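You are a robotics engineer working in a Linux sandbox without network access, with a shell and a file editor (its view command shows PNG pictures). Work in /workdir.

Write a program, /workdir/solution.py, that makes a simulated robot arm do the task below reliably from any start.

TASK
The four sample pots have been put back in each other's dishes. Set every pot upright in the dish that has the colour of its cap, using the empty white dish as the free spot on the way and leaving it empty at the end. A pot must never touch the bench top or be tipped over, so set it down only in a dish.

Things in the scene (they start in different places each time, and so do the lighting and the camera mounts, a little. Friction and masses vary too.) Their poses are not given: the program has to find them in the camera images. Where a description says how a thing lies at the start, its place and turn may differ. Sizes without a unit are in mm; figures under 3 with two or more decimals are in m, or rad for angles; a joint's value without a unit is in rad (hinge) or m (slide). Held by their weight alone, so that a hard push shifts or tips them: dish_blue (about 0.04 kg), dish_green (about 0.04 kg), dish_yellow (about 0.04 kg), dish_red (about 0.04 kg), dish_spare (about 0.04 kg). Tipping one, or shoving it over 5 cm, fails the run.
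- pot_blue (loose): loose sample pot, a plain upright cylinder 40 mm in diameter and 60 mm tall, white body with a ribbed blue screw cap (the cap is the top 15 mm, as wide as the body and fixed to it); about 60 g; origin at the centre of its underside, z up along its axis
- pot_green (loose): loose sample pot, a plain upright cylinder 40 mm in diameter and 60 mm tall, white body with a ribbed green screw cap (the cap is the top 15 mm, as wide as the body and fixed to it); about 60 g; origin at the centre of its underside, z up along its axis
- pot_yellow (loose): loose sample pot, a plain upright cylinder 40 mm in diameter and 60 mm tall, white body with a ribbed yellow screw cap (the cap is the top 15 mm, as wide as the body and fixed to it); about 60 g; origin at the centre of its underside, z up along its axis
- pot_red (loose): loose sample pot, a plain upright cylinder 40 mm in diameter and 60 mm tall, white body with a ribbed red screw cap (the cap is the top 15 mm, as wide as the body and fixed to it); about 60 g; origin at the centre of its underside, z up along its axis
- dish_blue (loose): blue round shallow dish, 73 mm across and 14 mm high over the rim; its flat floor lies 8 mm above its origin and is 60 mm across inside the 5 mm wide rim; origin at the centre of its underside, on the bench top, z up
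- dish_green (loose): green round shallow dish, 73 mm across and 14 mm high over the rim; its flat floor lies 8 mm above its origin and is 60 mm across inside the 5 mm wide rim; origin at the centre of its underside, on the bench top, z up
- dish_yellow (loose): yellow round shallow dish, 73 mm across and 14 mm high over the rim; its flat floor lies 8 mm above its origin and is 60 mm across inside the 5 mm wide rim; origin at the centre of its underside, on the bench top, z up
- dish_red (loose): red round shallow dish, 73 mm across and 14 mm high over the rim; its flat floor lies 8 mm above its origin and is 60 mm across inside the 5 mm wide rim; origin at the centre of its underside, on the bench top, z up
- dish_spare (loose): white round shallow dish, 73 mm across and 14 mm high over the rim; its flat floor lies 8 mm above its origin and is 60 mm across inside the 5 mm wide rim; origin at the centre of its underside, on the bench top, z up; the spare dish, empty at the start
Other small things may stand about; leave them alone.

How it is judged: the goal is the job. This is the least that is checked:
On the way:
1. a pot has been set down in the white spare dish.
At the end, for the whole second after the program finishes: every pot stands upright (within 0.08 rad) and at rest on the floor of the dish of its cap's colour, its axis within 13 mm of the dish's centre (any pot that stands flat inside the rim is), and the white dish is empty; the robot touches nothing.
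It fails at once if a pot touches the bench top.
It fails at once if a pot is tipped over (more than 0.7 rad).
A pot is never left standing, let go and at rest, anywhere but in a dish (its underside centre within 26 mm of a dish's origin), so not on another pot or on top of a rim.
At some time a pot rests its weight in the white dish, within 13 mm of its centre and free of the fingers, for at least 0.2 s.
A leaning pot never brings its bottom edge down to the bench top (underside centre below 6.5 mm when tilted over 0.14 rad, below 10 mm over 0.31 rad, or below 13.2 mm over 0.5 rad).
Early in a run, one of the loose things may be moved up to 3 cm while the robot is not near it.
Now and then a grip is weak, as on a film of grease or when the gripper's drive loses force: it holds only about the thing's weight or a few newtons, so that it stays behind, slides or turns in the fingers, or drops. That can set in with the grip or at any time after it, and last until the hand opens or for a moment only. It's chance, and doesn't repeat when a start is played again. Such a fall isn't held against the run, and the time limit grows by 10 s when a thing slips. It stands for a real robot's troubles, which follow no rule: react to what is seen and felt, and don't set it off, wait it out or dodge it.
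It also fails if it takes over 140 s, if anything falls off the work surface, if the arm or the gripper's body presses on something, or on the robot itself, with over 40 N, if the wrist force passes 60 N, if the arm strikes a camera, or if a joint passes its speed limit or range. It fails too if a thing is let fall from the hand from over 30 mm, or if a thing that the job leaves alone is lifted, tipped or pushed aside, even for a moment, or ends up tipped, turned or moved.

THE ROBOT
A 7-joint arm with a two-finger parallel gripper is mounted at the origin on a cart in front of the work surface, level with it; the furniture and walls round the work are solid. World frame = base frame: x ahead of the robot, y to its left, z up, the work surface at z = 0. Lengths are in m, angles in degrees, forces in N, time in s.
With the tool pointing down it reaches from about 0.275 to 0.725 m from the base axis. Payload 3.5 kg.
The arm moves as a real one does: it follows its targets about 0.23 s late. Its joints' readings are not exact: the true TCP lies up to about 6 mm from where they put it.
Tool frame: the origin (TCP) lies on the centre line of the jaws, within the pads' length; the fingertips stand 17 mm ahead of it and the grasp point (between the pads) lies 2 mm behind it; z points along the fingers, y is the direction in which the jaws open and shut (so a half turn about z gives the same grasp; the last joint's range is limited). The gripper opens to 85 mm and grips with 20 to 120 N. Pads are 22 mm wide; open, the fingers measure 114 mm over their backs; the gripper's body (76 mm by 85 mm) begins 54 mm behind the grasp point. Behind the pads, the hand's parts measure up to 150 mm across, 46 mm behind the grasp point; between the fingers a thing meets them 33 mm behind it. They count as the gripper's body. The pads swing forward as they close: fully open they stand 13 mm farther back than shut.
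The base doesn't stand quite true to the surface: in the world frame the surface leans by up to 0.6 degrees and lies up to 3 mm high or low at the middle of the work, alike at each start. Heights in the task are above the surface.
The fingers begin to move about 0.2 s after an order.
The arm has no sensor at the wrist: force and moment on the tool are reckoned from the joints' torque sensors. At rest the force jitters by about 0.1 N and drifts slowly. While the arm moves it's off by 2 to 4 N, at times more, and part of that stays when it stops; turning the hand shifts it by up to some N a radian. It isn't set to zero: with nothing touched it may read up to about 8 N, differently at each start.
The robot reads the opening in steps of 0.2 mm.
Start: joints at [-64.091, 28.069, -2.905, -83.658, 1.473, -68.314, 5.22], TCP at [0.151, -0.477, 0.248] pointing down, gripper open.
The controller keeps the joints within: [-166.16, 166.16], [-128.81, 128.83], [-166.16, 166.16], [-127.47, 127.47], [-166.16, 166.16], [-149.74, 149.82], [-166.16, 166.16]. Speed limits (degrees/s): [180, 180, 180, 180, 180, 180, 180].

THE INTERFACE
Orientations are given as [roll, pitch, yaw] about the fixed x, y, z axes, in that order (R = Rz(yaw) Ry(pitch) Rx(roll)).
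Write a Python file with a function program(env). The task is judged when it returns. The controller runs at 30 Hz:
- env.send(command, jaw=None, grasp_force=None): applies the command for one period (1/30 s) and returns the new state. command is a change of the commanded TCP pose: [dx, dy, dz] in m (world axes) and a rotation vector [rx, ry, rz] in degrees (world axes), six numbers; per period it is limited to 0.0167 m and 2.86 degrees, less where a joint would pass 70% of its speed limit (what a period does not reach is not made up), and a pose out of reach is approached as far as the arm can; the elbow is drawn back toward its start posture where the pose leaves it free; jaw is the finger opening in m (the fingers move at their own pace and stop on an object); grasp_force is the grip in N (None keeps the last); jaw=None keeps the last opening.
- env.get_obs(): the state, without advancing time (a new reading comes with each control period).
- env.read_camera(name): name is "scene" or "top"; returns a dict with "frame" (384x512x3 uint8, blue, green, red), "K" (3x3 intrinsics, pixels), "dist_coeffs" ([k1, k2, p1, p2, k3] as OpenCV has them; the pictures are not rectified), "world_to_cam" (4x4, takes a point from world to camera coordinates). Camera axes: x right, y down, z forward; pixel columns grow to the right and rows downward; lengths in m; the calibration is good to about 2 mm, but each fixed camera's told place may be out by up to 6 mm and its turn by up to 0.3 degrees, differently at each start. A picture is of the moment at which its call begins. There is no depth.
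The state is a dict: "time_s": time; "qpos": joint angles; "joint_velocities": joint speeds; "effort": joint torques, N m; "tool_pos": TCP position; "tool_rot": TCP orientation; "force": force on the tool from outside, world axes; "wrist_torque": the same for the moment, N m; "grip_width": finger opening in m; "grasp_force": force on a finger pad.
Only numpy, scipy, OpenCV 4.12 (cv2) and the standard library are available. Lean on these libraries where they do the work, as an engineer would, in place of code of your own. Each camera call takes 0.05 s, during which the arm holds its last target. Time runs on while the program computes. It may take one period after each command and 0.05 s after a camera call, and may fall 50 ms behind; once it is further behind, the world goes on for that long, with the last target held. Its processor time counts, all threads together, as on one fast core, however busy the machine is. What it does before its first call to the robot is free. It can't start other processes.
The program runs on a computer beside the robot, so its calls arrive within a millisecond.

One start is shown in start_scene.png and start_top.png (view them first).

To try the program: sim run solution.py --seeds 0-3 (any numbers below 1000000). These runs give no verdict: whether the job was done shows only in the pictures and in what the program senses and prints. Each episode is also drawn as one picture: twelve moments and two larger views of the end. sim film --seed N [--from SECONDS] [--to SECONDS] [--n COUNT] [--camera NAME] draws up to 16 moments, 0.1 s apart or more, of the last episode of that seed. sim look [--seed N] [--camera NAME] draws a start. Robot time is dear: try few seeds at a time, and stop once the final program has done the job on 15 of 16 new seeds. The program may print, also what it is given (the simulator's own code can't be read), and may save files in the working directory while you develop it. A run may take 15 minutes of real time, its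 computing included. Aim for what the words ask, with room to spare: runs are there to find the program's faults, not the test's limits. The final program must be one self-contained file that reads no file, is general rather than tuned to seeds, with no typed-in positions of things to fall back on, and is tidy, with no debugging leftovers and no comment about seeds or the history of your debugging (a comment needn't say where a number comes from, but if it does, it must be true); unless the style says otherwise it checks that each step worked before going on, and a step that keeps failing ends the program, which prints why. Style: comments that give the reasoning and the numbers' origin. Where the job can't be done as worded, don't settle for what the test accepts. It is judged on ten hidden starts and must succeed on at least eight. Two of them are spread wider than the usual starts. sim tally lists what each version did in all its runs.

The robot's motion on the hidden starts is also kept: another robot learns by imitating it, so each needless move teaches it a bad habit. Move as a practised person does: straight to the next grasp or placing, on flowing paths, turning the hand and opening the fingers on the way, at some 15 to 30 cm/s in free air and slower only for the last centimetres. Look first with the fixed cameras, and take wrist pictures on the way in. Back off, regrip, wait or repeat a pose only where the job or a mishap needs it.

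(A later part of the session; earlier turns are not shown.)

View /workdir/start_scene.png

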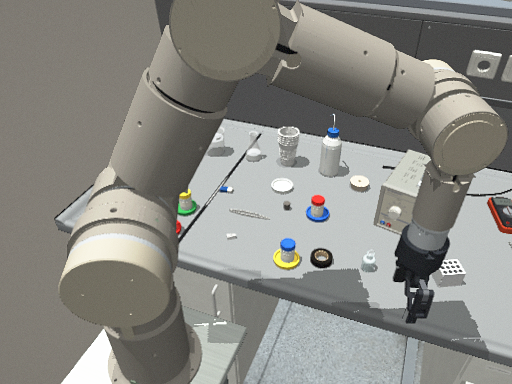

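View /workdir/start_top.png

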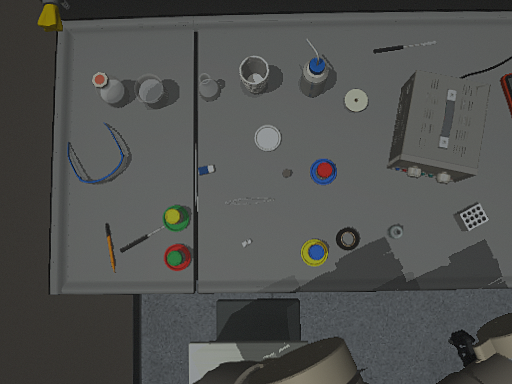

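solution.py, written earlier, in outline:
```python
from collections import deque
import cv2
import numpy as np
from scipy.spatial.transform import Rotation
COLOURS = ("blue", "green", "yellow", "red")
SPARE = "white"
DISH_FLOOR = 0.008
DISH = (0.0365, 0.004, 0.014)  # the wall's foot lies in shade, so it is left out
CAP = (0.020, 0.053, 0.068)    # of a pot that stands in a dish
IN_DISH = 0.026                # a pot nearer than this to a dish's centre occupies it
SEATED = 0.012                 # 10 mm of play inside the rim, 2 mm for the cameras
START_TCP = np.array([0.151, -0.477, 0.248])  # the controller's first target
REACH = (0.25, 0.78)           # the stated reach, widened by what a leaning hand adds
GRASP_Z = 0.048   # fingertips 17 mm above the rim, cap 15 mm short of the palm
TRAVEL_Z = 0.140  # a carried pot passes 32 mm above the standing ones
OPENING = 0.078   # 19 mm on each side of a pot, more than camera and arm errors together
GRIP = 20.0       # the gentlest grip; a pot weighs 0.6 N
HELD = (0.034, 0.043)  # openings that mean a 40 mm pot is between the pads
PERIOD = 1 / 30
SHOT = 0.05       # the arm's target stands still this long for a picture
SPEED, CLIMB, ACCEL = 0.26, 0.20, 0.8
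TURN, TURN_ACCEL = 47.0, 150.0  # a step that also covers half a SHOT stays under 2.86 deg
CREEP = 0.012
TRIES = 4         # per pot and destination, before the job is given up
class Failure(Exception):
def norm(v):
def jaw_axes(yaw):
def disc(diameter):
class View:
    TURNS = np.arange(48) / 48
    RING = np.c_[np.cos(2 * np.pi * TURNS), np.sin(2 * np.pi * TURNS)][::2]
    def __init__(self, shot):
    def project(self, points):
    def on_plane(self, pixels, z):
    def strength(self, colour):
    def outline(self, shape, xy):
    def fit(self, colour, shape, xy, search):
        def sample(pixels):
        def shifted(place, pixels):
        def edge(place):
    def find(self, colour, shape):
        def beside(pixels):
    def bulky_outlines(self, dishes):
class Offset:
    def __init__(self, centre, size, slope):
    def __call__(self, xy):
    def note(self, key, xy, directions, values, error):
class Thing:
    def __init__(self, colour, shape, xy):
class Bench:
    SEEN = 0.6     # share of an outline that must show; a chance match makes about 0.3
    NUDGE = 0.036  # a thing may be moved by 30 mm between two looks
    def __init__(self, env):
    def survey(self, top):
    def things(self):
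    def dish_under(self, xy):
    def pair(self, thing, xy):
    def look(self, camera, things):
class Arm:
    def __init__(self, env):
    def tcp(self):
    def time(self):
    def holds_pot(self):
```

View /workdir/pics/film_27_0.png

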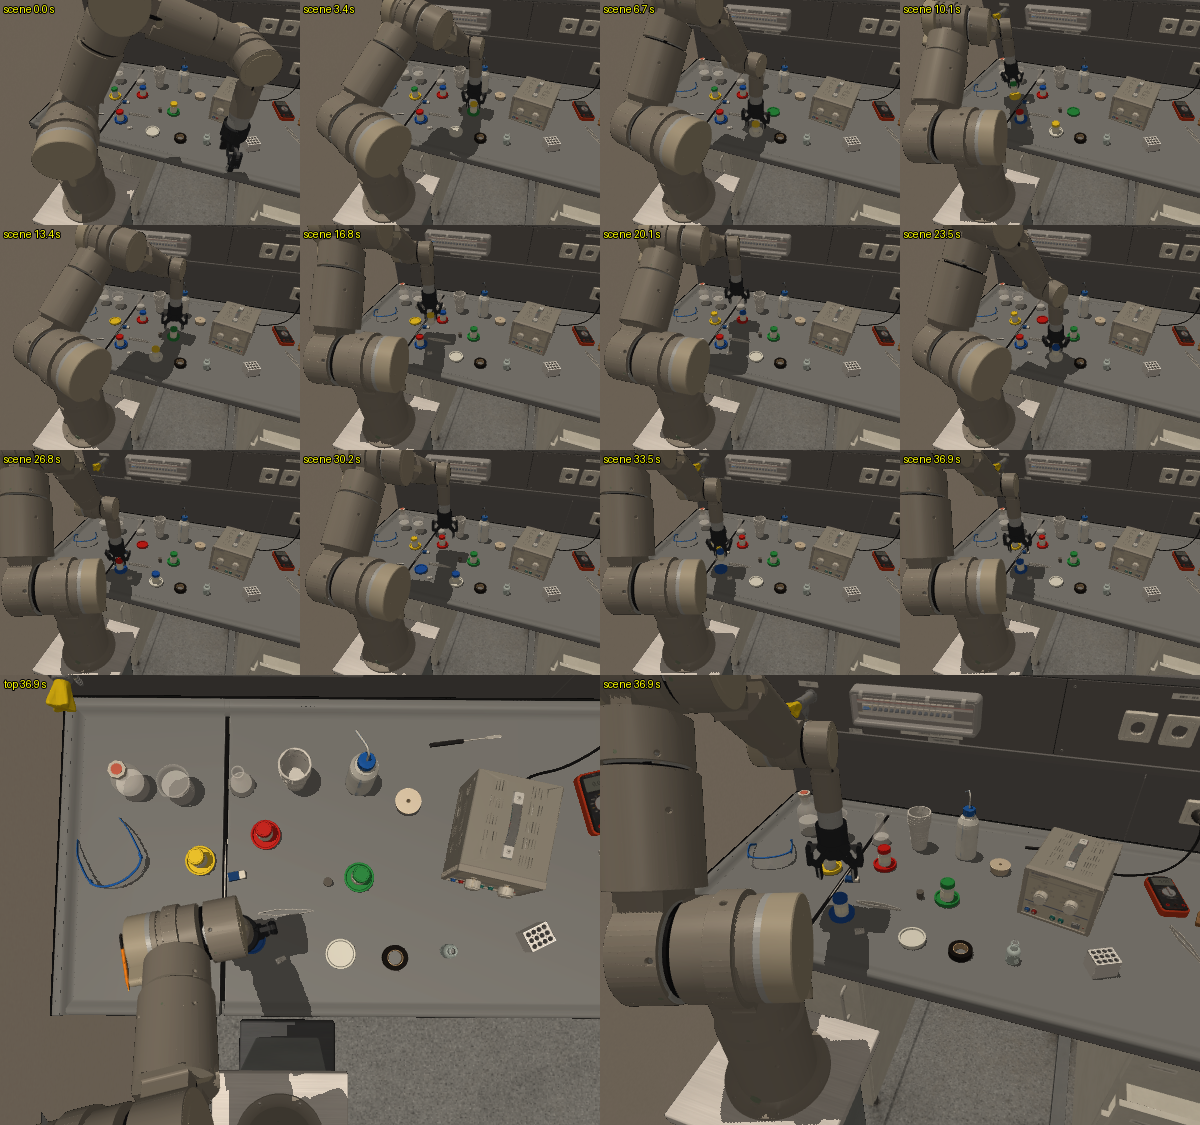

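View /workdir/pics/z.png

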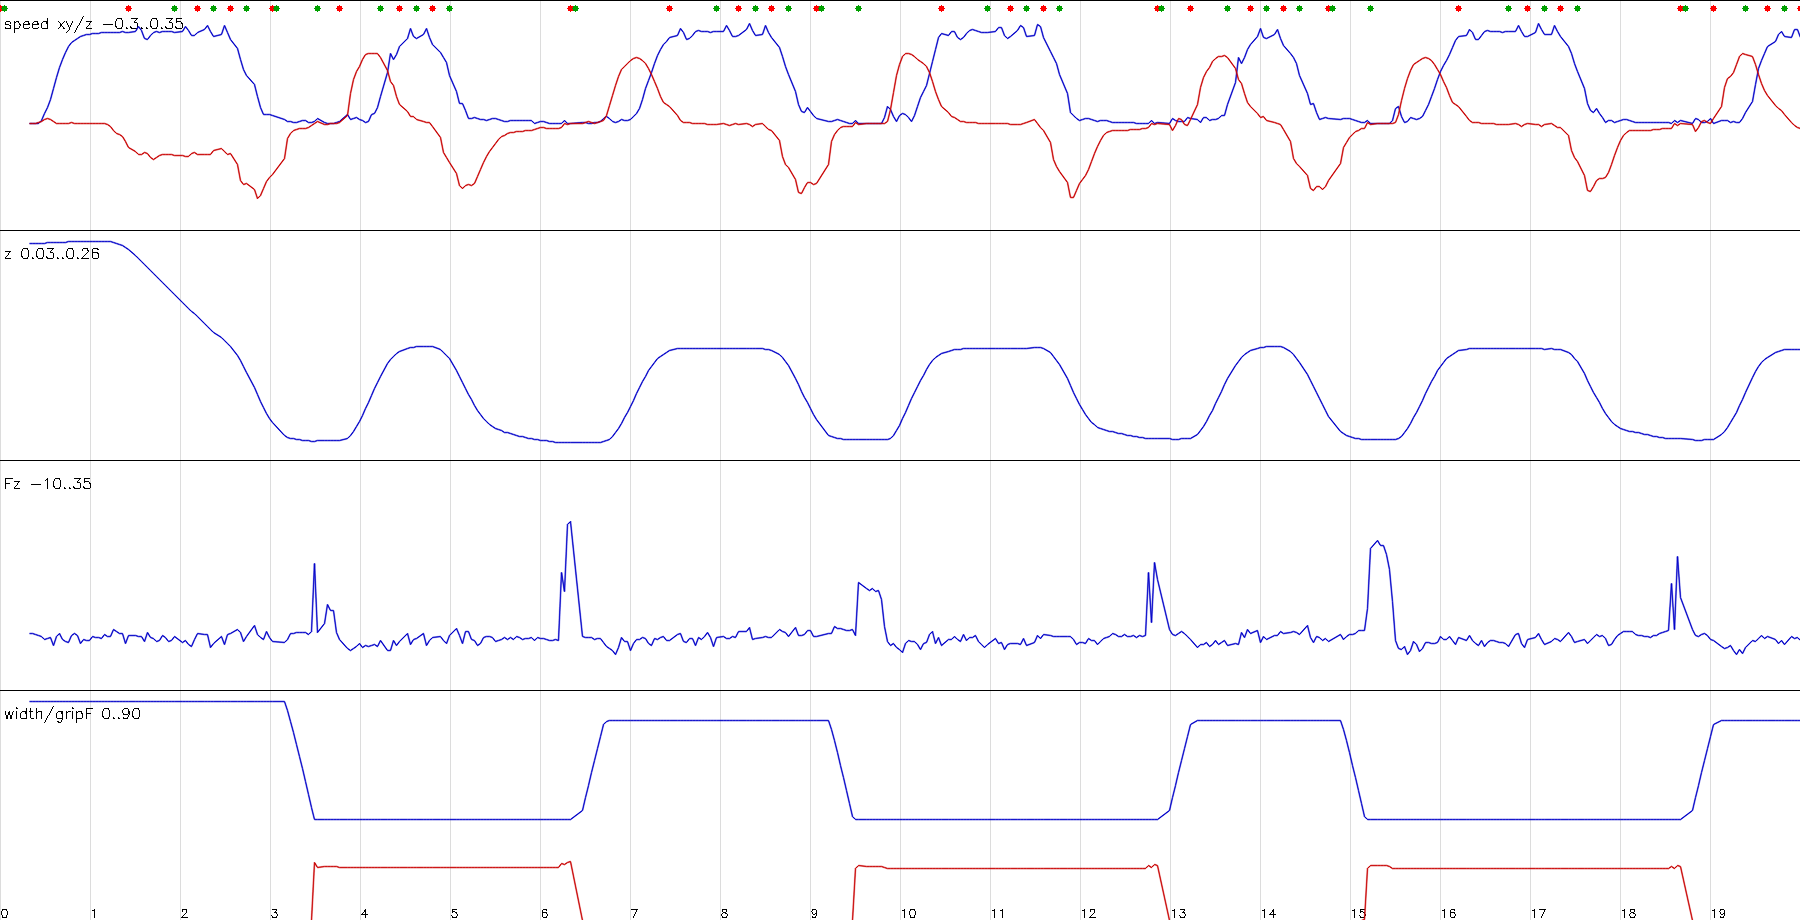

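```bash
cd /workdir; cat > t6.py <<'E'
import pickle,glob
from solution import *
np.set_printoptions(precision=1,suppress=True)
L,S=pickle.load(open(sorted(glob.glob('log/17*.pkl'))[-1],'rb'));T=[]
for n,o,r in S:
    if o['time_s']>27.5 and (n=='scene' or o['time_s']>35):
        v=View(r);p=np.array([.719,.04]);a=v.fit('red',CAP,p,.03);b=v.fit('red',DISH,p,.03)
        print('%.1f'%o['time_s'],n,a[0]*1e3,'%.2f'%a[1],b[0]*1e3,'%.2f'%b[1])
        T.append(cv2.resize(cv2.getRectSubPix(r['frame'],(40,44),tuple(v.project([*p,.04])[0])),None,fx=7,fy=7,interpolation=cv2.INTER_CUBIC))
cv2.imwrite('pics/z.png',np.hstack(T[1:5]+T[-2:]))
E
python3 t6.py; sim run dev.py --seeds 6,23,14
```

View /workdir/pics/z.png

```text
27.8 scene [661.2  15.2] 0.29 [715.5  39.2] 1.00
28.1 scene [661.8  11.6] 0.31 [714.9  39.3] 0.98
29.0 scene [721.9  42.1] 1.00 [714.  38.] 0.77
30.3 scene [722.9  40.7] 1.00 [716.7  38.9] 0.79
30.8 scene [717.5  52.2] 0.21 [714.9  37.5] 0.48
31.1 scene [722.6  41.7] 1.00 [718.7  42. ] 0.56
31.5 scene [722.5  41.8] 1.00 [716.7  38.9] 0.79
31.9 scene [722.5  41.7] 1.00 [716.6  38.8] 0.79
32.6 scene [722.6  42.3] 0.85 [716.   39.1] 0.40
33.1 scene [722.5  41.2] 0.56 [718.7  38.8] 0.15
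33.4 scene [722.5  41.7] 1.00 [716.6  38.8] 0.79
34.5 scene [722.5  41.7] 1.00 [716.6  38.9] 0.79
35.5 top [723.5  42.4] 0.54 [719.8  40.2] 1.00
35.5 scene [722.6  41.8] 1.00 [716.6  38.9] 0.79
seed 6: ran (40.88 s, 0.22 s of it while the program computed)
  peaks (forces smoothed over 0.04 s; joint_speed as a share of its limit): {'wrist_N': 25.31, 'joint_speed': 0.35}
  printed:
          3.5 top moved white dish [23.8 -2.7]
    4.0 pick blue [410.1 124.2] [15.  0.] True w 39.5 f 20 b [3.3 3.1] aside [-0.7 -0.2]
          5.2 scene moved white dish [3.2 2.4]
    6.8   place white [614.8 213.6] True dz 1.5 sags - 0.8 0.4 0.4 off [0.1 0.3] dish age 1.8 1.2
    9.8 pick yellow [ 540.  -194.6] [15.  0.] True w 39.5 f 22 b [4.  0.3] aside [-0.6 -0.2]
          13.4 scene moved yellow pot [-3.1 -4.1]
    13.5   place yellow [408.7 127. ] True dz -2.9 sags 0.0 -0.2 0.4 1.3 off [-4.1 -4.2] dish age 2.9 4.1
    15.9 pick blue [617.3 214.5] [15.  0.] True w 39.5 f 21 b [ 4.5 -1.4] aside [-0.9 -0.2]
    19.4   place blue [ 540.3 -193.3] True dz 0.1 sags 0.0 -0.6 -0.8 -1.6 off [0.4 0.7] dish age 1.4 0.1
    21.7 pick red [712.  -62.3] [15.  8.] True w 39.5 f 21 b [ 4.4 -1. ] aside [-0.8 -0.2]
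          25.3 scene moved red pot [-3.9 -1.1]
    25.4   place white [611.8 211.3] True dz -8.6 sags 0.0 -2.0 -1.7 -1.2 off [-3.6 -0.7] dish age 3.5 1.9
    29.0 pick green [ 640.6 -326.2] [60.  0.] True w 39.5 f 21 b [4.  0.3] aside [0.1 0.2]
    32.0   place green [712.4 -63. ] True dz -1.2 sags - -1.7 -1.2 -0.6 off [0.1 0.3] dish age 2.8 0.1
    34.7 pick red [610.  209.7] [65.  0.] True w 39.5 f 22 b [-0.7 -3.6] aside [-0.3 -0.6]
    38.6   place red [ 643.7 -323.6] True dz 1.5 sags 0.0 -0.4 - - off [0.3 0.3] dish age 1.7 0.1
          39.5 scene moved red pot [3.  4.2]
    done: every pot is in the dish of its colour
    log/1799219734_1524.pkl
seed 23: ran (31.9 s, 0.05 s of it while the program computed)
  peaks (forces smoothed over 0.04 s; joint_speed as a share of its limit): {'wrist_N': 36.43, 'joint_speed': 0.34}
  printed:
          1.7 top moved white dish [ 10.8 -21. ]
    3.1 pick red [ 569.1 -311.5] [-45.   8.] True w 39.5 f 20 b [-2.4 -1.1] aside [ 0.1 -0.1]
    7.3   place white [686.3 199.8] True dz -0.4 sags 0.0 - - - off [0.2 0.3] dish age 2.8 1.5
          9.9 top moved red pot [ 0.7 -3.4]
    10.4 pick blue [ 439.1 -137.1] [-35.   0.] True w 39.5 f 21 b [-2.  -0.7] aside [-1.2  0.9]
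    13.2   place blue [ 571.1 -308.4] True dz 0.8 sags - -0.5 - - off [0.2 0.2] dish age 2.6 0.1
    15.7 pick yellow [674.3 -77.4] [5. 0.] True w 39.5 f 21 b [-1.6 -0.6] aside [0. 0.]
    18.4   place yellow [ 436.8 -138.3] True dz -4.1 sags 0.0 0.5 0.0 -1.3 off [0.4 0.3] dish age 1.7 0.1
    20.9 pick green [444.9 105.2] [15.  0.] True w 39.5 f 21 b [ 0.1 -1. ] aside [-1.  -0.3]
    23.9   place green [675.5 -79.2] True dz 1.1 sags 0.0 0.5 1.2 1.6 off [0.5 0.4] dish age 1.7 0.1
    26.6 pick red [687.2 196.8] [85.  8.] True w 39.5 f 20 b [0.9 0.4] aside [0.  0.3]
          29.6 scene moved red pot [-1.  -4.2]
    29.6   place red [443.8 108.6] True dz -2.8 sags 0.0 - - - off [-1.1 -3.8] dish age 1.9 0.1
    done: every pot is in the dish of its colour
    log/1799219679_1521.pkl
seed 14: ran (34.04 s, 0.06 s of it while the program computed)
  peaks (forces smoothed over 0.04 s; joint_speed as a share of its limit): {'wrist_N': 26.21, 'joint_speed': 0.36}
  printed:
          2.4 top moved white dish [21.4 -5.3]
    3.7 pick yellow [ 677.  -164.3] [5. 8.] True w 39.5 f 20 b [  4.  -10.5] aside [0. 0.]
          4.6 scene moved white dish [5.2 0.4]
          5.0 scene moved white dish [-4.4 -0.4]
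          6.3 top moved blue dish [-1.4  6.4]
    6.4   place white [628.2 -19.8] True dz -1.2 sags 0.0 -1.3 -1.4 -1.3 off [-0.6  0.4] dish age 3.6 1.4
    9.4 pick blue [359.9 234.3] [20.  8.] True w 39.5 f 21 b [ 3.8 -8.3] aside [-1.3 -0.5]
          13.0 scene moved blue pot [6.5 0.6]
    13.1   place blue [ 679.6 -160.1] True dz 3.1 sags - -0.0 0.4 0.7 off [7.  1.1] dish age 1.6 0.1
    15.5 pick red [446.9 -99.6] [25.  0.] True w 39.5 f 21 b [ 3.  -9.8] aside [-1.3 -0.6]
    19.5   place red [362.8 230.7] True dz -8.7 sags 0.0 -0.7 -0.3 - off [-0.4  0.1] dish age 3.3 inf
    21.8 pick green [538.  309.5] [25.  0.] True w 39.5 f 21 b [ 3.8 -9.7] aside [-0.7 -0.3]
          25.7 scene moved white dish [47.5 -2.4]
    25.8   place green [ 445.3 -103. ] True dz -6.2 sags 0.0 -2.2 -2.5 -2.7 off [0.1 0.1] dish age 2.2 0.1
          27.7 scene moved white dish [-46.7   2.2]
          27.7 scene moved green pot [3.3 2.3]
    28.1 pick yellow [627.6 -19.6] [25.  0.] True w 39.5 f 22 b [  2.7 -10.5] aside [-1.2 -0.6]
    31.7   place yellow [539.  309.2] True dz -3.1 sags 0.0 -1.4 -1.1 -1.4 off [0.4 0.1] dish age 2.8 0.1
    done: every pot is in the dish of its colour
    log/1799219683_1522.pkl
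seed 6 drawn, picture: /workdir/pics/film_30_6.png
seed 14 drawn, picture: /workdir/pics/film_30_14.png
seed 23 drawn, picture: /workdir/pics/film_30_23.png
3 run
```

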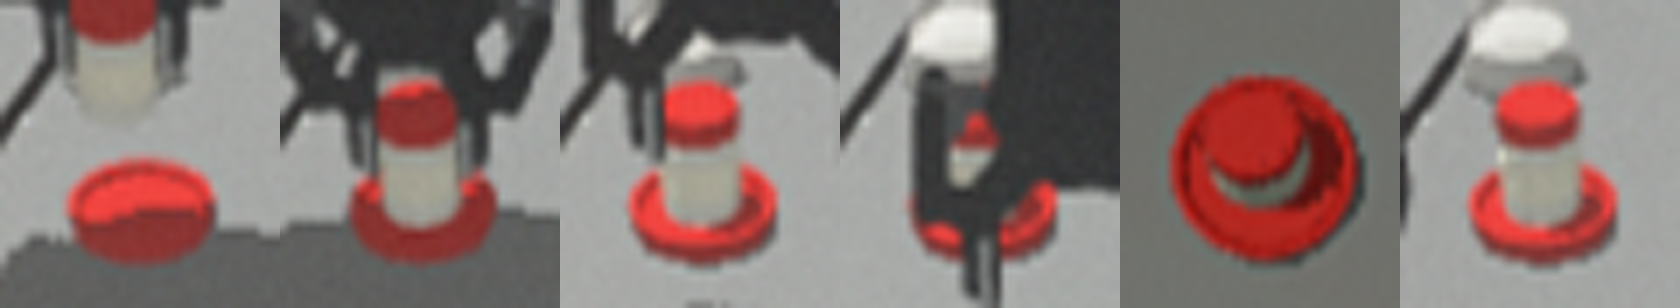

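```bash
cd /workdir; cat > t7.py <<'E'
import pickle,glob,sys
from solution import *
np.set_printoptions(precision=1,suppress=True,linewidth=200)
def dump(f,a,b):
    L,S=pickle.load(open(f,'rb'));print(f)
    for c,k,o in L:
        if a<o['time_s']<b: print('%.2f'%o['time_s'],o['tool_pos']*1e3,o['force'],'%.1f %.1f'%(o['grip_width']*1e3,o['grasp_force']))
dump('log/1799219734_1524.pkl',23.9,25.4);dump('log/1799219683_1522.pkl',17.9,19.5);dump('log/1799219683_1522.pkl',24.7,25.8)
L,S=pickle.load(open('log/1799219683_1522.pkl','rb'));T=[]
for n,o,r in S:
    if n=='scene' and (2.5<o['time_s']<6.5 or 25.5<o['time_s']<26):
        v=View(r);p=np.array([.628,-.02]);a=v.fit('white',DISH,p,.036)
        im=cv2.resize(cv2.getRectSubPix(r['frame'],(51,51),tuple(v.project([*p,.01])[0])),None,fx=5,fy=5,interpolation=cv2.INTER_CUBIC)
        for q in v.outline(DISH,a[0])[0]: cv2.circle(im,tuple(((q-v.project([*p,.01])[0]+25.5)*5).astype(int)),1,(255,0,255),-1)
        cv2.putText(im,'%.1f %s %.2f'%(o['time_s'],(a[0]-p)*1e3,a[1]),(2,14),0,.5,(0,0,255));T.append(im)
cv2.imwrite('pics/z.png',np.hstack(T[-8:]))
E
python3 t7.py
```

View /workdir/pics/z.png

```text
log/1799219734_1524.pkl
23.93 [616.9 210.8  62.1] [-7.3  1.6 -1.9] 39.7 16.6
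23.97 [617.1 210.5  60.5] [-7.4  2.2 -1.3] 39.7 16.6
24.00 [617.3 210.3  59.3] [-7.4  2.7 -0.7] 39.7 16.6
24.03 [617.5 210.3  58.3] [-7.   2.5 -0.1] 39.7 16.6
24.07 [617.7 210.3  57.5] [-7.   2.   0.5] 39.7 16.6
24.10 [617.8 210.2  56.8] [-7.   2.2  0.3] 39.7 16.6
24.13 [617.9 210.1  56.1] [-7.3  2.2  0.4] 39.7 16.6
24.17 [617.9 210.   55.5] [-7.4  2.4  0.7] 39.7 16.6
24.20 [617.8 209.9  54.8] [-7.3  2.4  0.7] 39.7 16.6
24.23 [617.8 210.   54.2] [-7.6  2.2  0.3] 39.7 16.6
24.27 [617.7 210.   53.6] [-7.3  2.   0.2] 39.7 16.6
24.30 [617.6 210.   53. ] [-6.7  2.1 -0.1] 39.7 16.6
24.33 [617.6 210.   52.4] [-6.5  2.3 -0.1] 39.7 16.6
24.37 [617.5 210.   51.9] [-6.5  2.   0.2] 39.7 16.6
24.40 [617.5 210.   51.4] [-6.6  1.5  0.6] 39.7 16.6
24.43 [617.5 209.9  50.9] [-7.1  1.4  0.4] 39.7 16.6
24.47 [617.5 209.9  50.5] [-7.2  1.4  0.4] 39.7 16.6
24.50 [617.5 209.9  50. ] [-7.   1.5  0.3] 39.7 16.6
24.53 [617.5 209.9  49.6] [-7.1  1.9  0.3] 39.7 16.6
24.57 [617.5 209.8  49.1] [-7.   1.5  0. ] 39.7 16.6
24.60 [617.5 209.8  48.7] [-7.   1.6 -0.2] 39.7 16.6
24.63 [617.5 209.8  48.3] [-6.9  1.9  0.2] 39.7 16.6
24.67 [617.5 209.8  47.8] [-7.   1.6  0.3] 39.7 16.6
24.70 [617.5 209.8  47.5] [-7.3  1.8  2.3] 39.7 16.7
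24.73 [617.6 209.8  47.2] [-8.   2.1  2.6] 39.7 16.6
24.77 [617.7 209.8  46.9] [-8.2  2.   2.6] 39.7 16.6
24.80 [617.7 209.9  46.5] [-8.   2.   2.7] 39.7 16.6
24.83 [617.7 209.9  46.1] [-8.1  2.   3.2] 39.7 16.5
24.87 [617.7 209.9  45.7] [-7.6  1.8  2.9] 39.7 16.5
24.90 [617.7 209.8  45.2] [-7.7  2.1  2.9] 39.7 16.5
24.93 [617.7 209.8  44.8] [-7.7  2.   3.3] 39.7 16.5
24.97 [617.6 209.8  44.3] [-7.5  2.3  3.2] 39.7 16.5
25.00 [617.6 209.8  43.9] [-7.8  2.5  3.2] 39.7 16.6
25.03 [617.6 209.8  43.5] [-8.   2.6  3.4] 39.7 16.6
25.07 [617.6 209.8  43. ] [-7.8  2.8  3.8] 39.7 16.6
25.10 [617.5 209.8  42.6] [-7.5  2.9  3.6] 39.7 16.6
25.13 [617.6 209.8  42.3] [-11.1   4.2  15.6] 39.5 20.9
25.17 [617.8 209.8  42.4] [-9.3  3.6  9.6] 39.5 20.2
25.20 [618.  209.8  42.3] [-11.2   3.5  14.7] 39.5 20.8
25.23 [618.  209.8  42.3] [-11.9   3.7  16.4] 39.5 20.8
25.37 [617.7 209.7  41.8] [-7.6  3.4  3. ] 43.2 0.0
log/1799219683_1522.pkl
17.91 [368.7 223.4  68.5] [ 2.7  2.3 -1.5] 39.8 8.5
17.94 [368.4 223.5  65.8] [ 2.6  1.4 -1.2] 39.8 8.5
17.98 [368.3 223.6  63.6] [ 2.7  2.  -1.1] 39.8 8.5
18.01 [368.1 223.7  61.9] [ 2.7  2.  -0.7] 39.8 8.5
18.04 [368.1 223.7  60.6] [ 3.   1.8 -1.3] 39.8 8.5
18.07 [368.1 223.7  59.5] [ 3.6  1.3 -1.1] 39.8 8.5
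18.11 [368.1 223.7  58.5] [ 4.4  1.3 -1.2] 39.8 8.5
18.14 [368.1 223.7  57.7] [ 4.   1.4 -1.2] 39.8 8.5
18.18 [368.  223.8  56.9] [ 4.   1.1 -1.1] 39.8 8.5
18.21 [367.9 223.8  56.2] [ 3.8  1.2 -1. ] 39.8 8.5
18.24 [367.8 223.8  55.5] [ 3.9  1.5 -0.9] 39.8 8.5
18.27 [367.7 223.8  54.9] [ 3.9  1.1 -0.6] 39.8 8.5
18.31 [367.6 223.8  54.3] [ 3.4  1.3 -1.1] 39.8 8.5
18.34 [367.5 223.9  53.7] [ 3.5  1.5 -1.3] 39.8 8.5
18.38 [367.5 223.9  53.1] [ 3.8  1.6 -1.3] 39.8 8.5
18.41 [367.4 223.9  52.5] [ 4.2  1.6 -1.2] 39.8 8.5
18.44 [367.3 223.9  52. ] [ 4.2  1.5 -1.1] 39.8 8.5
18.48 [367.3 223.9  51.5] [ 4.3  1.3 -1.2] 39.8 8.5
18.51 [367.3 223.7  51.1] [ 4.1  1.8 -1.2] 39.8 8.5
18.54 [367.4 223.4  50.6] [ 4.5  1.7 -1.1] 39.8 8.5
18.57 [367.5 223.2  50.2] [ 4.4  1.6 -1.4] 39.8 8.5
18.61 [367.5 223.   49.8] [ 4.6  1.4 -1.7] 39.8 8.5
18.64 [367.5 222.9  49.4] [ 4.4  1.9 -1.6] 39.8 8.5
18.68 [367.5 222.9  49. ] [ 4.3  1.3 -1.3] 39.8 8.5
18.71 [367.4 223.   48.6] [ 4.5  1.3 -1. ] 39.8 8.5
18.74 [367.3 223.   48.1] [ 4.4  1.4 -0.6] 39.8 8.5
18.77 [367.3 223.   47.7] [ 4.   1.6 -0.9] 39.8 8.5
18.81 [367.2 223.   47.3] [ 4.2  1.8 -0.9] 39.8 8.5
18.84 [367.2 223.   46.9] [4.1 1.8 0.3] 39.8 8.2
18.88 [367.2 223.   46.6] [4.4 1.7 0.8] 39.8 8.2
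18.91 [367.2 223.   46.2] [4.2 1.8 0.5] 39.8 8.2
18.94 [367.1 223.   45.7] [4.1 1.7 0.7] 39.8 8.2
18.98 [367.1 223.   45.3] [3.9 1.7 0.5] 39.8 8.2
19.01 [367.1 223.   44.9] [3.7 1.8 0.6] 39.8 8.2
19.04 [367.  222.9  44.5] [3.9 1.6 0.3] 39.8 8.2
19.07 [367.  222.9  44.1] [3.8 1.8 0.3] 39.8 8.2
19.11 [366.9 222.9  43.7] [4.1 1.5 0.2] 39.8 8.2
19.14 [366.9 222.9  43.3] [4.2 1.7 0.4] 39.8 8.2
19.18 [366.9 222.9  42.8] [4.1 1.7 0.5] 39.8 8.2
19.21 [366.9 222.8  42.4] [3.9 1.6 0.3] 39.8 8.2
19.24 [366.9 222.9  42.1] [ 1.2  3.3 16.5] 39.5 22.7
19.27 [366.9 222.9  42.1] [ 0.8  3.9 17.5] 39.5 22.6
19.31 [367.  222.9  42.1] [-1.5  3.4 27.6] 39.5 23.5
19.34 [367.  222.9  42.1] [-1.8  3.9 27.8] 39.5 23.6
19.48 [366.9 222.8  41.8] [4.1 2.1 0.2] 43.0 0.0
log/1799219683_1522.pkl
24.73 [ 450.7 -111.9   57.2] [ 3.7  1.8 -0.9] 39.7 14.3
24.76 [ 450.6 -111.8   56.3] [ 4.   1.9 -0.7] 39.7 14.3
24.79 [ 450.5 -111.8   55.4] [ 4.3  2.4 -0.8] 39.7 14.3
24.82 [ 450.4 -111.7   54.7] [ 3.7  2.7 -1.2] 39.7 14.3
24.86 [ 450.3 -111.7   53.9] [ 3.9  2.2 -0.2] 39.7 14.3
24.89 [ 450.2 -111.6   53.3] [3.7 2.4 0.1] 39.7 14.3
24.93 [ 450.1 -111.6   52.6] [ 3.8  2.8 -0.1] 39.7 14.3
24.96 [ 450.  -111.5   52. ] [ 3.9  2.6 -0.4] 39.7 14.3
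24.99 [ 449.9 -111.5   51.4] [ 3.8  3.  -0.4] 39.7 14.3
25.02 [ 449.8 -111.4   50.9] [ 3.5  3.  -0.3] 39.7 14.3
25.06 [ 449.8 -111.4   50.3] [ 3.5  3.1 -0.1] 39.7 14.3
25.09 [ 449.7 -111.3   49.8] [ 3.6  2.9 -0.5] 39.7 14.3
25.12 [ 449.7 -111.3   49.3] [3.5 3.3 1.3] 39.7 14.5
25.16 [ 449.8 -111.3   48.9] [3.6 3.5 1.4] 39.7 14.4
25.19 [ 449.8 -111.3   48.5] [3.3 3.2 1.4] 39.7 14.3
25.23 [ 449.7 -111.3   48.1] [3.2 3.3 1.4] 39.7 14.3
25.26 [ 449.6 -111.4   47.6] [3.1 3.6 1.4] 39.7 14.3
25.29 [ 449.5 -111.6   47.2] [3.1 3.5 1.5] 39.7 14.3
25.32 [ 449.4 -111.7   46.8] [3.  3.8 1.3] 39.7 14.3
25.36 [ 449.3 -111.8   46.4] [2.8 3.3 0.9] 39.7 14.3
25.39 [ 449.3 -111.9   46. ] [2.4 3.4 0.7] 39.7 14.3
25.43 [ 449.2 -112.    45.6] [2.5 3.1 0.4] 39.7 14.3
25.46 [ 449.2 -112.    45.1] [2.5 3.1 0.4] 39.7 14.3
25.49 [ 449.2 -112.    44.8] [ 1.1  5.7 13. ] 39.5 21.6
25.52 [ 449.2 -112.    44.8] [ 0.   5.6 13. ] 39.5 21.4
25.56 [ 449.3 -112.    44.7] [-1.5  7.1 21.7] 39.5 22.3
25.59 [ 449.2 -112.    44.7] [-1.6  7.9 24.2] 39.5 22.6
25.73 [ 449.  -112.    44.4] [ 1.9  3.  -0.3] 43.0 0.0
25.76 [ 448.4 -111.8   43.8] [ 1.5  3.1 -2.2] 47.8 0.0
25.79 [ 448.4 -111.9   43.9] [ 1.2  2.8 -1.8] 52.8 0.0
```

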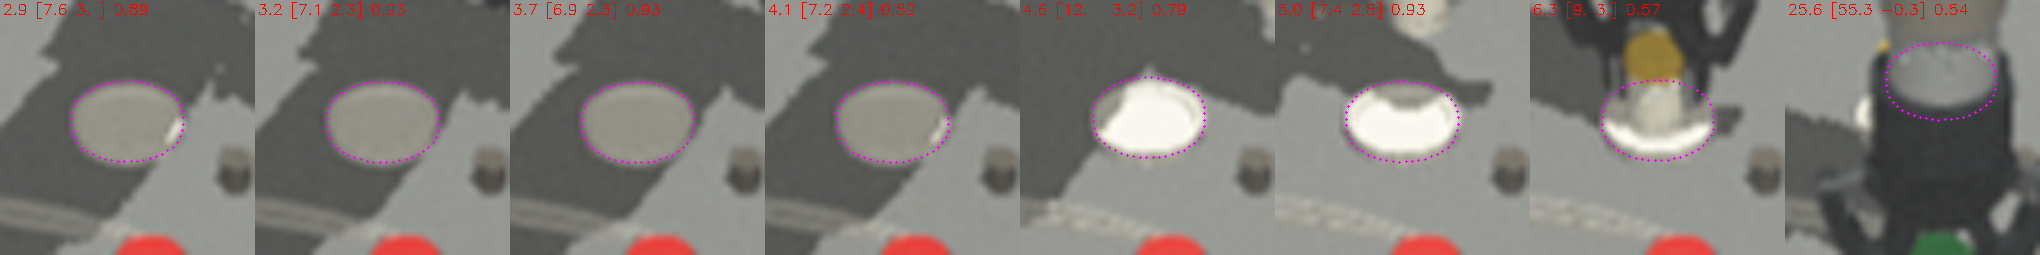

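```bash
cd /workdir; cat > t8.py <<'E'
import pickle,glob,sys
from solution import *
import solution
np.set_printoptions(precision=1,suppress=True,linewidth=200)
for f in sorted(glob.glob('log/17*.pkl')):
    L,S=pickle.load(open(f,'rb'));prev=False
    for i,(c,k,o) in enumerate(L):
        w=.034<o['grip_width']<.0405 and o['grasp_force']<19
        if w!=prev and i+3<len(L): print(f,'%.2f'%o['time_s'],'weak' if w else 'end','z %.0f'%(o['tool_pos'][2]*1e3),np.array([x[2]['grasp_force'] for x in L[i-2:i+8]]))
        prev=w
# cap-vs-dish bias in the scene camera
D=[pickle.load(open(f,'rb')) for f in sorted(glob.glob('data/*.pkl'))]
class Env:
    def __init__(s,d): s.d=d
    def get_obs(s): return s.d['obs']
    def read_camera(s,n): return s.d[n]
B=[Bench(Env(d)) for d in D]
for z0 in(0,.002,.004):
    r=[]
    for d,b in zip(D,B):
        v=View(d['scene'])
        for p in b.pots.values():
            k=b.dishes[b.dish_under(p.xy)];a=v.fit(p.colour,CAP,p.xy,.025);c=v.fit(k.colour,(.0365,z0,.014),k.xy,.025)
            if a[1]>.9 and c[1]>.7:r.append(np.r_[(a[0]-p.xy)-(c[0]-k.xy),c[1]/1e1]*1e3)
    print(z0,len(r),np.mean(r,0),np.std(r,0))
E
python3 t8.py
cat > t9.py <<'E'
import pickle,glob,sys
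from solution import *
np.set_printoptions(precision=1,suppress=True,linewidth=200)
W={'1449':([.4322,-.1398],[(4.2,5.1),(16,23.2),(33,40)]),'1524':([.612,.2113],[(3.6,5.7),(17,24),(36,41)]),'1521':([.6863,.1998],[(1.8,6),(28,32)]),'1522':([.6276,-.02],[(2.5,5.2),(29.5,34)])}
for f in sorted(glob.glob('log/17*.pkl')):
    if f[-8:-4] not in W: continue
    p,T=W[f[-8:-4]];p=np.array(p);L,S=pickle.load(open(f,'rb'));print(f)
    for n,o,r in S:
        if n=='scene':
            v=View(r);a=v.fit('white',DISH,p,.036);v.oblique=False
            rs=[a]+[v.fit('white',(.0365,z,.014),p,.036) for z in(.002,.008,.0135)]
            e=any(x<o['time_s']<y for x,y in T)
            if e or (max(q for x,q in rs)>.55 and max(norm(x-p) for x,q in rs if q>.55)>.02): print('%.1f'%o['time_s'],'E' if e else ' ',*['%-14s%.2f |'%((x-p)*1e3,q) if q>.5 else ' '*19+'|' for x,q in rs])
E
python3 t9.py
```

```text
log/1799219457_1449.pkl 9.47 weak z 50 [ 0.   0.   0.  20.2 21.2 21.  21.  21.  21.  21. ]
log/1799219457_1449.pkl 9.51 end z 50 [ 0.   0.  20.2 21.2 21.  21.  21.  21.  21.  20.9]
log/1799219457_1449.pkl 15.16 weak z 50 [ 0.   0.   0.3 20.  21.1 21.3 21.3 21.2 21.2 20.9]
log/1799219457_1449.pkl 15.19 end z 51 [ 0.   0.3 20.  21.1 21.3 21.3 21.2 21.2 20.9 20.3]
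log/1799219457_1449.pkl 20.91 weak z 50 [ 0.   0.   0.  20.3 21.3 21.1 21.1 21.1 21.1 21.1]
log/1799219457_1449.pkl 20.94 end z 50 [ 0.   0.  20.3 21.3 21.1 21.1 21.1 21.1 21.1 21. ]
log/1799219457_1449.pkl 26.32 weak z 46 [ 0.   0.   0.  20.2 21.9 22.  21.9 22.  21.9 22. ]
log/1799219457_1449.pkl 26.36 end z 46 [ 0.   0.  20.2 21.9 22.  21.9 22.  21.9 22.  21. ]
log/1799219457_1449.pkl 31.81 weak z 46 [ 0.   0.   0.5 20.2 21.3 21.4 21.4 21.4 21.3 21.2]
log/1799219457_1449.pkl 31.84 end z 46 [ 0.   0.5 20.2 21.3 21.4 21.4 21.4 21.3 21.2 20.4]
log/1799219679_1521.pkl 3.23 weak z 49 [20.5 20.6 10.4  5.6  4.8  4.6 26.4 25.7 25.7 25.7]
log/1799219679_1521.pkl 3.37 end z 52 [ 4.8  4.6 26.4 25.7 25.7 25.7 25.7 25.7 25.7 25.7]
log/1799219679_1521.pkl 10.27 weak z 50 [ 0.   0.   0.  20.  21.1 21.2 21.2 21.2 21.1 20.9]
log/1799219679_1521.pkl 10.30 end z 50 [ 0.   0.  20.  21.1 21.2 21.2 21.2 21.1 20.9 20.3]
log/1799219679_1521.pkl 15.55 weak z 50 [ 0.   0.   1.  20.3 21.3 21.1 21.1 21.1 21.1 20.9]
log/1799219679_1521.pkl 15.58 end z 50 [ 0.   1.  20.3 21.3 21.1 21.1 21.1 21.1 20.9 20.6]
log/1799219679_1521.pkl 20.80 weak z 46 [ 0.   0.   0.9 20.2 21.3 21.4 21.5 21.5 21.3 21. ]
log/1799219679_1521.pkl 20.83 end z 46 [ 0.   0.9 20.2 21.3 21.4 21.5 21.5 21.3 21.  20.4]
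log/1799219679_1521.pkl 26.45 weak z 45 [ 0.   0.   0.5 20.4 20.4 21.3 21.  21.2 21.  20.9]
log/1799219679_1521.pkl 26.48 end z 45 [ 0.   0.5 20.4 20.4 21.3 21.  21.2 21.  20.9 20.5]
log/1799219683_1522.pkl 9.24 weak z 50 [ 0.   0.   1.3 19.9 21.3 21.4 21.4 21.4 21.1 20.4]
log/1799219683_1522.pkl 9.28 end z 50 [ 0.   1.3 19.9 21.3 21.4 21.4 21.4 21.1 20.4 20. ]
log/1799219683_1522.pkl 15.39 weak z 50 [ 0.   0.   0.5 19.9 21.1 21.2 21.2 21.2 21.4 11.5]
log/1799219683_1522.pkl 15.43 end z 50 [ 0.   0.5 19.9 21.1 21.2 21.2 21.2 21.4 11.5  9.2]
log/1799219683_1522.pkl 15.68 weak z 49 [21.2 21.4 11.5  9.2  8.7  8.5  8.5  8.5  8.5  8.5]
log/1799219683_1522.pkl 19.24 end z 42 [ 8.2  8.2 22.7 22.6 23.5 23.6  0.   0.   0.   0. ]
log/1799219683_1522.pkl 21.68 weak z 50 [ 0.   0.   0.  20.3 21.4 21.2 21.2 20.7 21.1 21.3]
log/1799219683_1522.pkl 21.71 end z 50 [ 0.   0.  20.3 21.4 21.2 21.2 20.7 21.1 21.3 21.2]
log/1799219683_1522.pkl 22.06 weak z 50 [21.2 21.1 16.4 14.9 14.5 14.4 14.3 14.3 14.3 14.3]
log/1799219683_1522.pkl 25.49 end z 45 [14.3 14.3 21.6 21.4 22.3 22.6  0.   0.   0.   0. ]
log/1799219683_1522.pkl 28.02 weak z 42 [ 0.   0.   0.1 21.  22.  21.9 21.9 22.  22.  22.1]
log/1799219683_1522.pkl 28.06 end z 42 [ 0.   0.1 21.  22.  21.9 21.9 22.  22.  22.1 21.8]
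log/1799219734_1524.pkl 9.72 weak z 50 [ 0.   0.   0.  20.3 21.8 21.4 21.3 21.3 21.3 21.2]
log/1799219734_1524.pkl 9.75 end z 50 [ 0.   0.  20.3 21.8 21.4 21.3 21.3 21.3 21.2 21. ]
log/1799219734_1524.pkl 15.77 weak z 50 [ 0.   0.   0.  20.3 21.5 21.1 21.1 21.2 21.2 21.3]
log/1799219734_1524.pkl 15.80 end z 50 [ 0.   0.  20.3 21.5 21.1 21.1 21.2 21.2 21.3 21.1]
log/1799219734_1524.pkl 21.58 weak z 50 [ 0.   0.   0.  20.2 21.4 21.  20.9 20.5 20.5 20.5]
log/1799219734_1524.pkl 21.62 end z 51 [ 0.   0.  20.2 21.4 21.  20.9 20.5 20.5 20.5 20.3]
log/1799219734_1524.pkl 22.08 weak z 62 [20.3 20.3 17.9 17.  16.7 16.6 16.6 16.5 16.5 16.5]
log/1799219734_1524.pkl 25.13 end z 42 [16.6 16.6 20.9 20.2 20.8 20.8  0.   0.   0.   0. ]
log/1799219734_1524.pkl 28.90 weak z 50 [ 0.   0.2  0.3 20.3 21.3 21.4 21.2 21.3 21.3 21.3]
log/1799219734_1524.pkl 28.93 end z 50 [ 0.2  0.3 20.3 21.3 21.4 21.2 21.3 21.3 21.3 21.2]
log/1799219734_1524.pkl 34.58 weak z 50 [ 0.   0.   0.1 20.3 21.9 21.4 21.4 21.4 21.3 21.3]
log/1799219734_1524.pkl 34.62 end z 51 [ 0.   0.1 20.3 21.9 21.4 21.4 21.4 21.3 21.3 21.1]
0 69 [-1.5 -0.7 77.9] [1.1 0.6 2.5]
0.002 71 [-0.3 -0.3 77.5] [1.3 0.6 2.5]
0.004 71 [ 1.   0.1 77.3] [1.5 0.7 2.6]
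log/1799219457_1449.pkl
3.1   [-4.1 17. ]   0.70 | [-5.3 16.5]   0.85 |                    | [-17.4  12.7] 0.62 |
4.2 E [-1.7 -0.7]   0.83 | [-3.  -0.8]   0.90 | [-7.7 -2.5]   0.83 |                    |
4.6 E [-1.6 -0.5]   0.87 | [-3.  -0.8]   0.79 | [-4.2 -2. ]   0.62 | [-3.4 -1. ]   0.62 |
5.0 E [-3.2 -1.1]   0.97 | [-3.6 -1.1]   0.92 |                    | [-4.9 -1.9]   0.62 |
16.8 E [-0.4 -1. ]   1.00 | [ 2.2 -0.4]   0.90 | [-0.3 -1. ]   1.00 | [-3.1 -2. ]   1.00 |
17.2 E [-0.4 -1. ]   1.00 | [ 2.2 -0.4]   0.88 | [-0.3 -0.9]   1.00 | [-3.1 -2. ]   1.00 |
17.5 E [-0.4 -1. ]   1.00 | [ 2.2 -0.4]   0.88 | [-0.4 -1. ]   1.00 | [-3.1 -2. ]   1.00 |
18.7 E [-0.5 -1. ]   1.00 | [ 2.1 -0.4]   0.88 | [-0.4 -1. ]   1.00 | [-3.2 -2. ]   1.00 |
19.4 E [-0.5 -1. ]   1.00 | [ 2.1 -0.4]   0.88 | [-0.4 -1. ]   1.00 | [-3.2 -2.1]   1.00 |
19.8 E [-0.5 -1.1]   1.00 | [ 2.1 -0.4]   0.88 | [-0.4 -1. ]   1.00 | [-3.2 -2.1]   1.00 |
20.2 E [-0.6 -0.7]   0.93 | [2.1 0.1]     0.81 | [-0.5 -0.8]   0.96 | [-3.2 -1.7]   0.98 |
20.6 E [ 0.1 -1.2]   0.80 | [ 2.6 -0.7]   0.88 | [-0.3 -1.2]   0.90 | [-3.1 -2.2]   0.83 |
21.0 E [ 0.2 -1.2]   0.83 | [ 2.6 -0.7]   0.83 | [-0.3 -1.3]   0.88 | [-3.1 -2.1]   0.83 |
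22.2 E [-2.  -1.7]   1.00 | [-2.2 -1.5]   0.83 | [-2.2 -1.4]   0.79 | [-3.8 -2.3]   0.81 |
22.7 E [-2.3 -1.6]   1.00 | [-2.8 -1.7]   1.00 | [-4.6 -2.5]   0.79 |                    |
23.0 E [-2.5 -1.6]   0.87 | [-2.9 -1.6]   0.92 | [-4.6 -2.5]   0.81 |                    |
33.1 E [-1.6 -1.8]   1.00 | [ 1.6 -1.2]   0.83 | [-0.9 -1.6]   1.00 | [-3.4 -2.5]   1.00 |
33.4 E [-0.4 -1.3]   1.00 | [ 2.5 -0.7]   0.92 | [-0.1 -1.1]   1.00 | [-3.  -2.3]   0.98 |
34.5 E [-0.5 -1.2]   1.00 | [ 2.4 -0.7]   0.90 | [-0.1 -1.1]   1.00 | [-3.  -2.3]   1.00 |
35.5 E [-0.5 -1.2]   1.00 | [ 2.4 -0.7]   0.90 | [-0.2 -1.1]   1.00 | [-3.1 -2.3]   1.00 |
log/1799219679_1521.pkl
0.1   [-7.2 30.2]   0.82 | [-2.  32.9]   0.81 | [-6.2 30.2]   0.88 | [-11.   27.2] 0.77 |
1.9 E                    | [8.2 9.7]     0.92 | [4.3 7.5]     0.67 | [-2.3  3.7]   0.65 |
2.3 E                    | [ 8.4 10.3]   0.92 | [4.7 8.3]     0.73 | [-1.8  4.4]   0.67 |
2.6 E                    | [ 8.3 10.3]   0.92 | [4.6 8.1]     0.73 | [-2.1  4. ]   0.67 |
3.0 E                    | [8.  9.7]     0.96 | [4.5 7.8]     0.67 | [-2.2  3.8]   0.65 |
5.0 E                    | [8.3 9.8]     0.77 | [4.3 7.7]     0.62 | [-2.4  3.2]   0.52 |
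5.4 E                    | [ 9. 10.]     0.92 | [4.9 7.7]     0.69 | [-1.8  4. ]   0.60 |
5.8 E [5.2 8.7]     0.82 | [ 8.6 10.7]   0.96 | [4.8 8.5]     0.90 | [-0.9  5.5]   0.77 |
20.1   [-75.9  -0.8] 0.57 |                    |                    |                    |
28.2 E                    |                    |                    |                    |
29.5 E                    | [-7.9 30.3]   0.52 | [-15.1  26.3] 0.62 | [-19.9  23.3] 0.62 |
30.6 E                    |                    |                    |                    |
log/1799219683_1522.pkl
2.5 E [7.4 2.3]     0.89 | [6.5 2.1]     0.92 |                    |                    |
2.9 E [8. 3.]       0.89 | [6.9 2.3]     0.79 | [5.6 1.7]     0.56 | [6.2 2.3]     0.54 |
3.2 E [7.5 2.2]     0.93 | [6.5 1.7]     0.79 |                    | [5.1 1.5]     0.56 |
3.7 E [7.3 2.3]     0.93 | [6.7 1.8]     0.81 |                    | [5.  1.6]     0.56 |
4.1 E [7.6 2.5]     0.89 | [6.8 2. ]     0.79 | [5.6 1.6]     0.58 | [6.  1.9]     0.54 |
4.6 E [12.3  3.2]   0.79 | [15.2  4.3]   0.83 | [10.9  3. ]   0.90 | [6.6 1.7]     0.83 |
5.0 E [7.9 2.8]     0.96 | [13.4  4.4]   0.90 | [9.1 3.1]     0.98 | [5.8 1.8]     0.98 |
14.7   [ 17.3 -33.9] 0.61 |                    |                    |                    |
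15.5                      | [81.8 10.4]   0.65 | [74.1  7.1]   0.58 | [66.   4.5]   0.69 |
25.6   [55.5 -0.3]   0.61 | [70.1  3.7]   0.69 | [62.   0.4]   0.65 | [56.  -1.1]   0.77 |
29.8 E [10.2  3.2]   1.00 | [14.3  4.2]   0.94 | [10.5  3.2]   1.00 | [7.1 2. ]     1.00 |
30.2 E [10.  3.]     1.00 | [14.3  4.3]   0.94 | [10.5  3.2]   1.00 | [7.  2.1]     1.00 |
31.6 E [10.1  3.3]   1.00 | [14.3  4.2]   0.94 | [10.5  3.2]   1.00 | [7.  2.1]     1.00 |
32.7 E [10.  3.]     1.00 | [14.3  4.2]   0.94 | [10.5  3.2]   1.00 | [7.1 2. ]     1.00 |
log/1799219734_1524.pkl
3.9 E                    |                    |                    |                    |
4.7 E                    |                    |                    |                    |
5.2 E [11.4 11.1]   0.55 | [16.  13.7]   0.71 | [10.8 10.3]   0.75 | [6.  7.2]     0.77 |
5.5 E [10.6 10.3]   0.97 | [13.6 11.4]   0.92 | [10.6  9.9]   0.96 | [5.8 7. ]     0.94 |
6.6                      | [16.5 14.5]   0.73 | [11.5 11.8]   0.62 | [6.7 9.1]     0.65 |
8.2   [15.5 12.7]   0.69 | [16.8 13.9]   0.77 | [11.3 10.6]   0.75 | [6.5 8. ]     0.73 |
8.7   [14.8 12.1]   0.72 | [17.  13.9]   0.73 | [11.5 10.4]   0.75 |                    |
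9.0   [14.3 12. ]   0.72 | [17.  13.9]   0.75 | [11.6 10.5]   0.75 |                    |
9.4   [14.9 12.2]   0.69 | [16.9 13.8]   0.75 | [11.5 10.5]   0.75 |                    |
9.8   [14.7 12.1]   0.72 | [17.1 14. ]   0.75 | [11.6 10.6]   0.75 | [7.1 8. ]     0.73 |
11.1   [14.9 12.2]   0.72 | [17.  13.9]   0.75 | [11.6 10.5]   0.75 |                    |
11.5   [-32.2 -25.4] 0.52 | [16.4 14. ]   0.56 | [10.3 10.6]   0.54 | [5.3 7.9]     0.54 |
13.3                      |                    | [30.8 67.5]   0.69 |                    |
14.2   [-3.3 47.7]   0.61 |                    |                    |                    |
14.7   [14.9 12. ]   0.69 | [17. 14.]     0.73 | [11.5 10.5]   0.75 | [7.1 7.9]     0.73 |
15.0   [16.2 12.2]   0.62 | [16.9 13.5]   0.73 | [11.8 10.5]   0.69 | [7.2 8.2]     0.67 |
15.4                      | [16.5 14.8]   0.62 | [10.6 11. ]   0.54 | [5.1 7.7]     0.54 |
15.8                      | [16.8 14.8]   0.67 | [12.1 12. ]   0.60 | [6.7 8.4]     0.60 |
17.4 E [11.  10.4]   1.00 | [14.2 12.2]   0.90 | [10.7 10.2]   1.00 | [6.5 7.9]     0.98 |
17.8 E [11.1 10.2]   0.97 | [14.2 12.3]   0.90 | [10.9 10.1]   1.00 |                    |
18.2 E [11.2 10.2]   1.00 | [14.3 12.2]   0.90 | [10.9 10.1]   1.00 | [7.1 7.8]     0.98 |
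19.3 E [11.1 10.1]   1.00 | [14.3 12.2]   0.90 | [10.9 10. ]   1.00 | [7.  7.8]     0.98 |
20.1 E [11.2 10.2]   1.00 | [14.3 12.2]   0.90 | [10.9 10. ]   1.00 | [7.1 7.8]     0.98 |
20.5 E [11.1 10.1]   0.97 | [14.3 12.2]   0.90 | [10.9 10. ]   0.98 | [7.  7.8]     0.98 |
20.9 E [11.1 10.2]   1.00 | [14.3 12.2]   0.90 | [10.9 10.1]   1.00 | [6.9 7.7]     0.98 |
21.2 E [11.  10.1]   1.00 | [14.2 12.2]   0.90 | [10.8 10.1]   1.00 | [6.9 7.7]     0.96 |
21.6 E [11.1 10.2]   1.00 | [14.3 12.2]   0.90 | [10.9 10. ]   1.00 | [6.8 7.7]     0.98 |
22.7 E [11.1 10.3]   1.00 | [14.2 12.3]   0.92 | [10.8 10.1]   1.00 | [6.8 7.9]     0.98 |
23.1 E [ 9.8 10.2]   0.97 | [13.9 12.5]   0.83 | [10.5 10.5]   0.98 | [6.  8.1]     0.96 |
23.5 E [11.1 10. ]   0.86 | [12.3 11.3]   0.69 | [10.1 10.1]   0.83 | [5.  7.5]     0.81 |
27.4   [12.  10.7]   0.79 | [15.3 12.9]   0.83 | [10.9 10.2]   0.90 |                    |
27.8   [12.  10.9]   0.79 | [15.4 12.9]   0.85 | [10.9 10.3]   0.88 |                    |
30.0   [12.1 10.7]   0.79 | [15.5 12.9]   0.85 | [11.  10.2]   0.90 |                    |
30.4   [12.  10.7]   0.76 | [15.4 12.9]   0.85 | [10.9 10.2]   0.90 |                    |
30.8   [12.1 10.8]   0.79 | [15.4 13. ]   0.83 | [10.9 10.2]   0.88 |                    |
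32.0   [12.1 10.8]   0.79 | [15.4 12.8]   0.85 | [10.9 10.2]   0.88 | [7.1 8. ]     0.83 |
33.1   [11.9 10.8]   0.79 | [15.3 13.3]   0.85 | [10.9 10.5]   0.90 | [7.1 8.3]     0.83 |
36.6 E [11.2 10.2]   1.00 | [14.5 12.2]   0.90 | [11.  10.1]   1.00 | [7.1 7.8]     1.00 |
37.1 E [11.2 10.3]   1.00 | [14.5 12.2]   0.90 | [11.  10.2]   1.00 | [7.  7.8]     1.00 |
37.5 E [11.6 12. ]   0.72 | [16.  14.1]   0.69 | [11.2 10.8]   0.83 | [7.  8.2]     0.79 |
38.5 E                    | [16.3 12.5]   0.58 | [11.7  9.8]   0.58 | [6.6 6.8]     0.58 |
39.5 E [12.1  9.5]   0.66 | [15.3 12.3]   0.75 | [11.2 10. ]   0.79 | [6.9 7.3]     0.83 |
```

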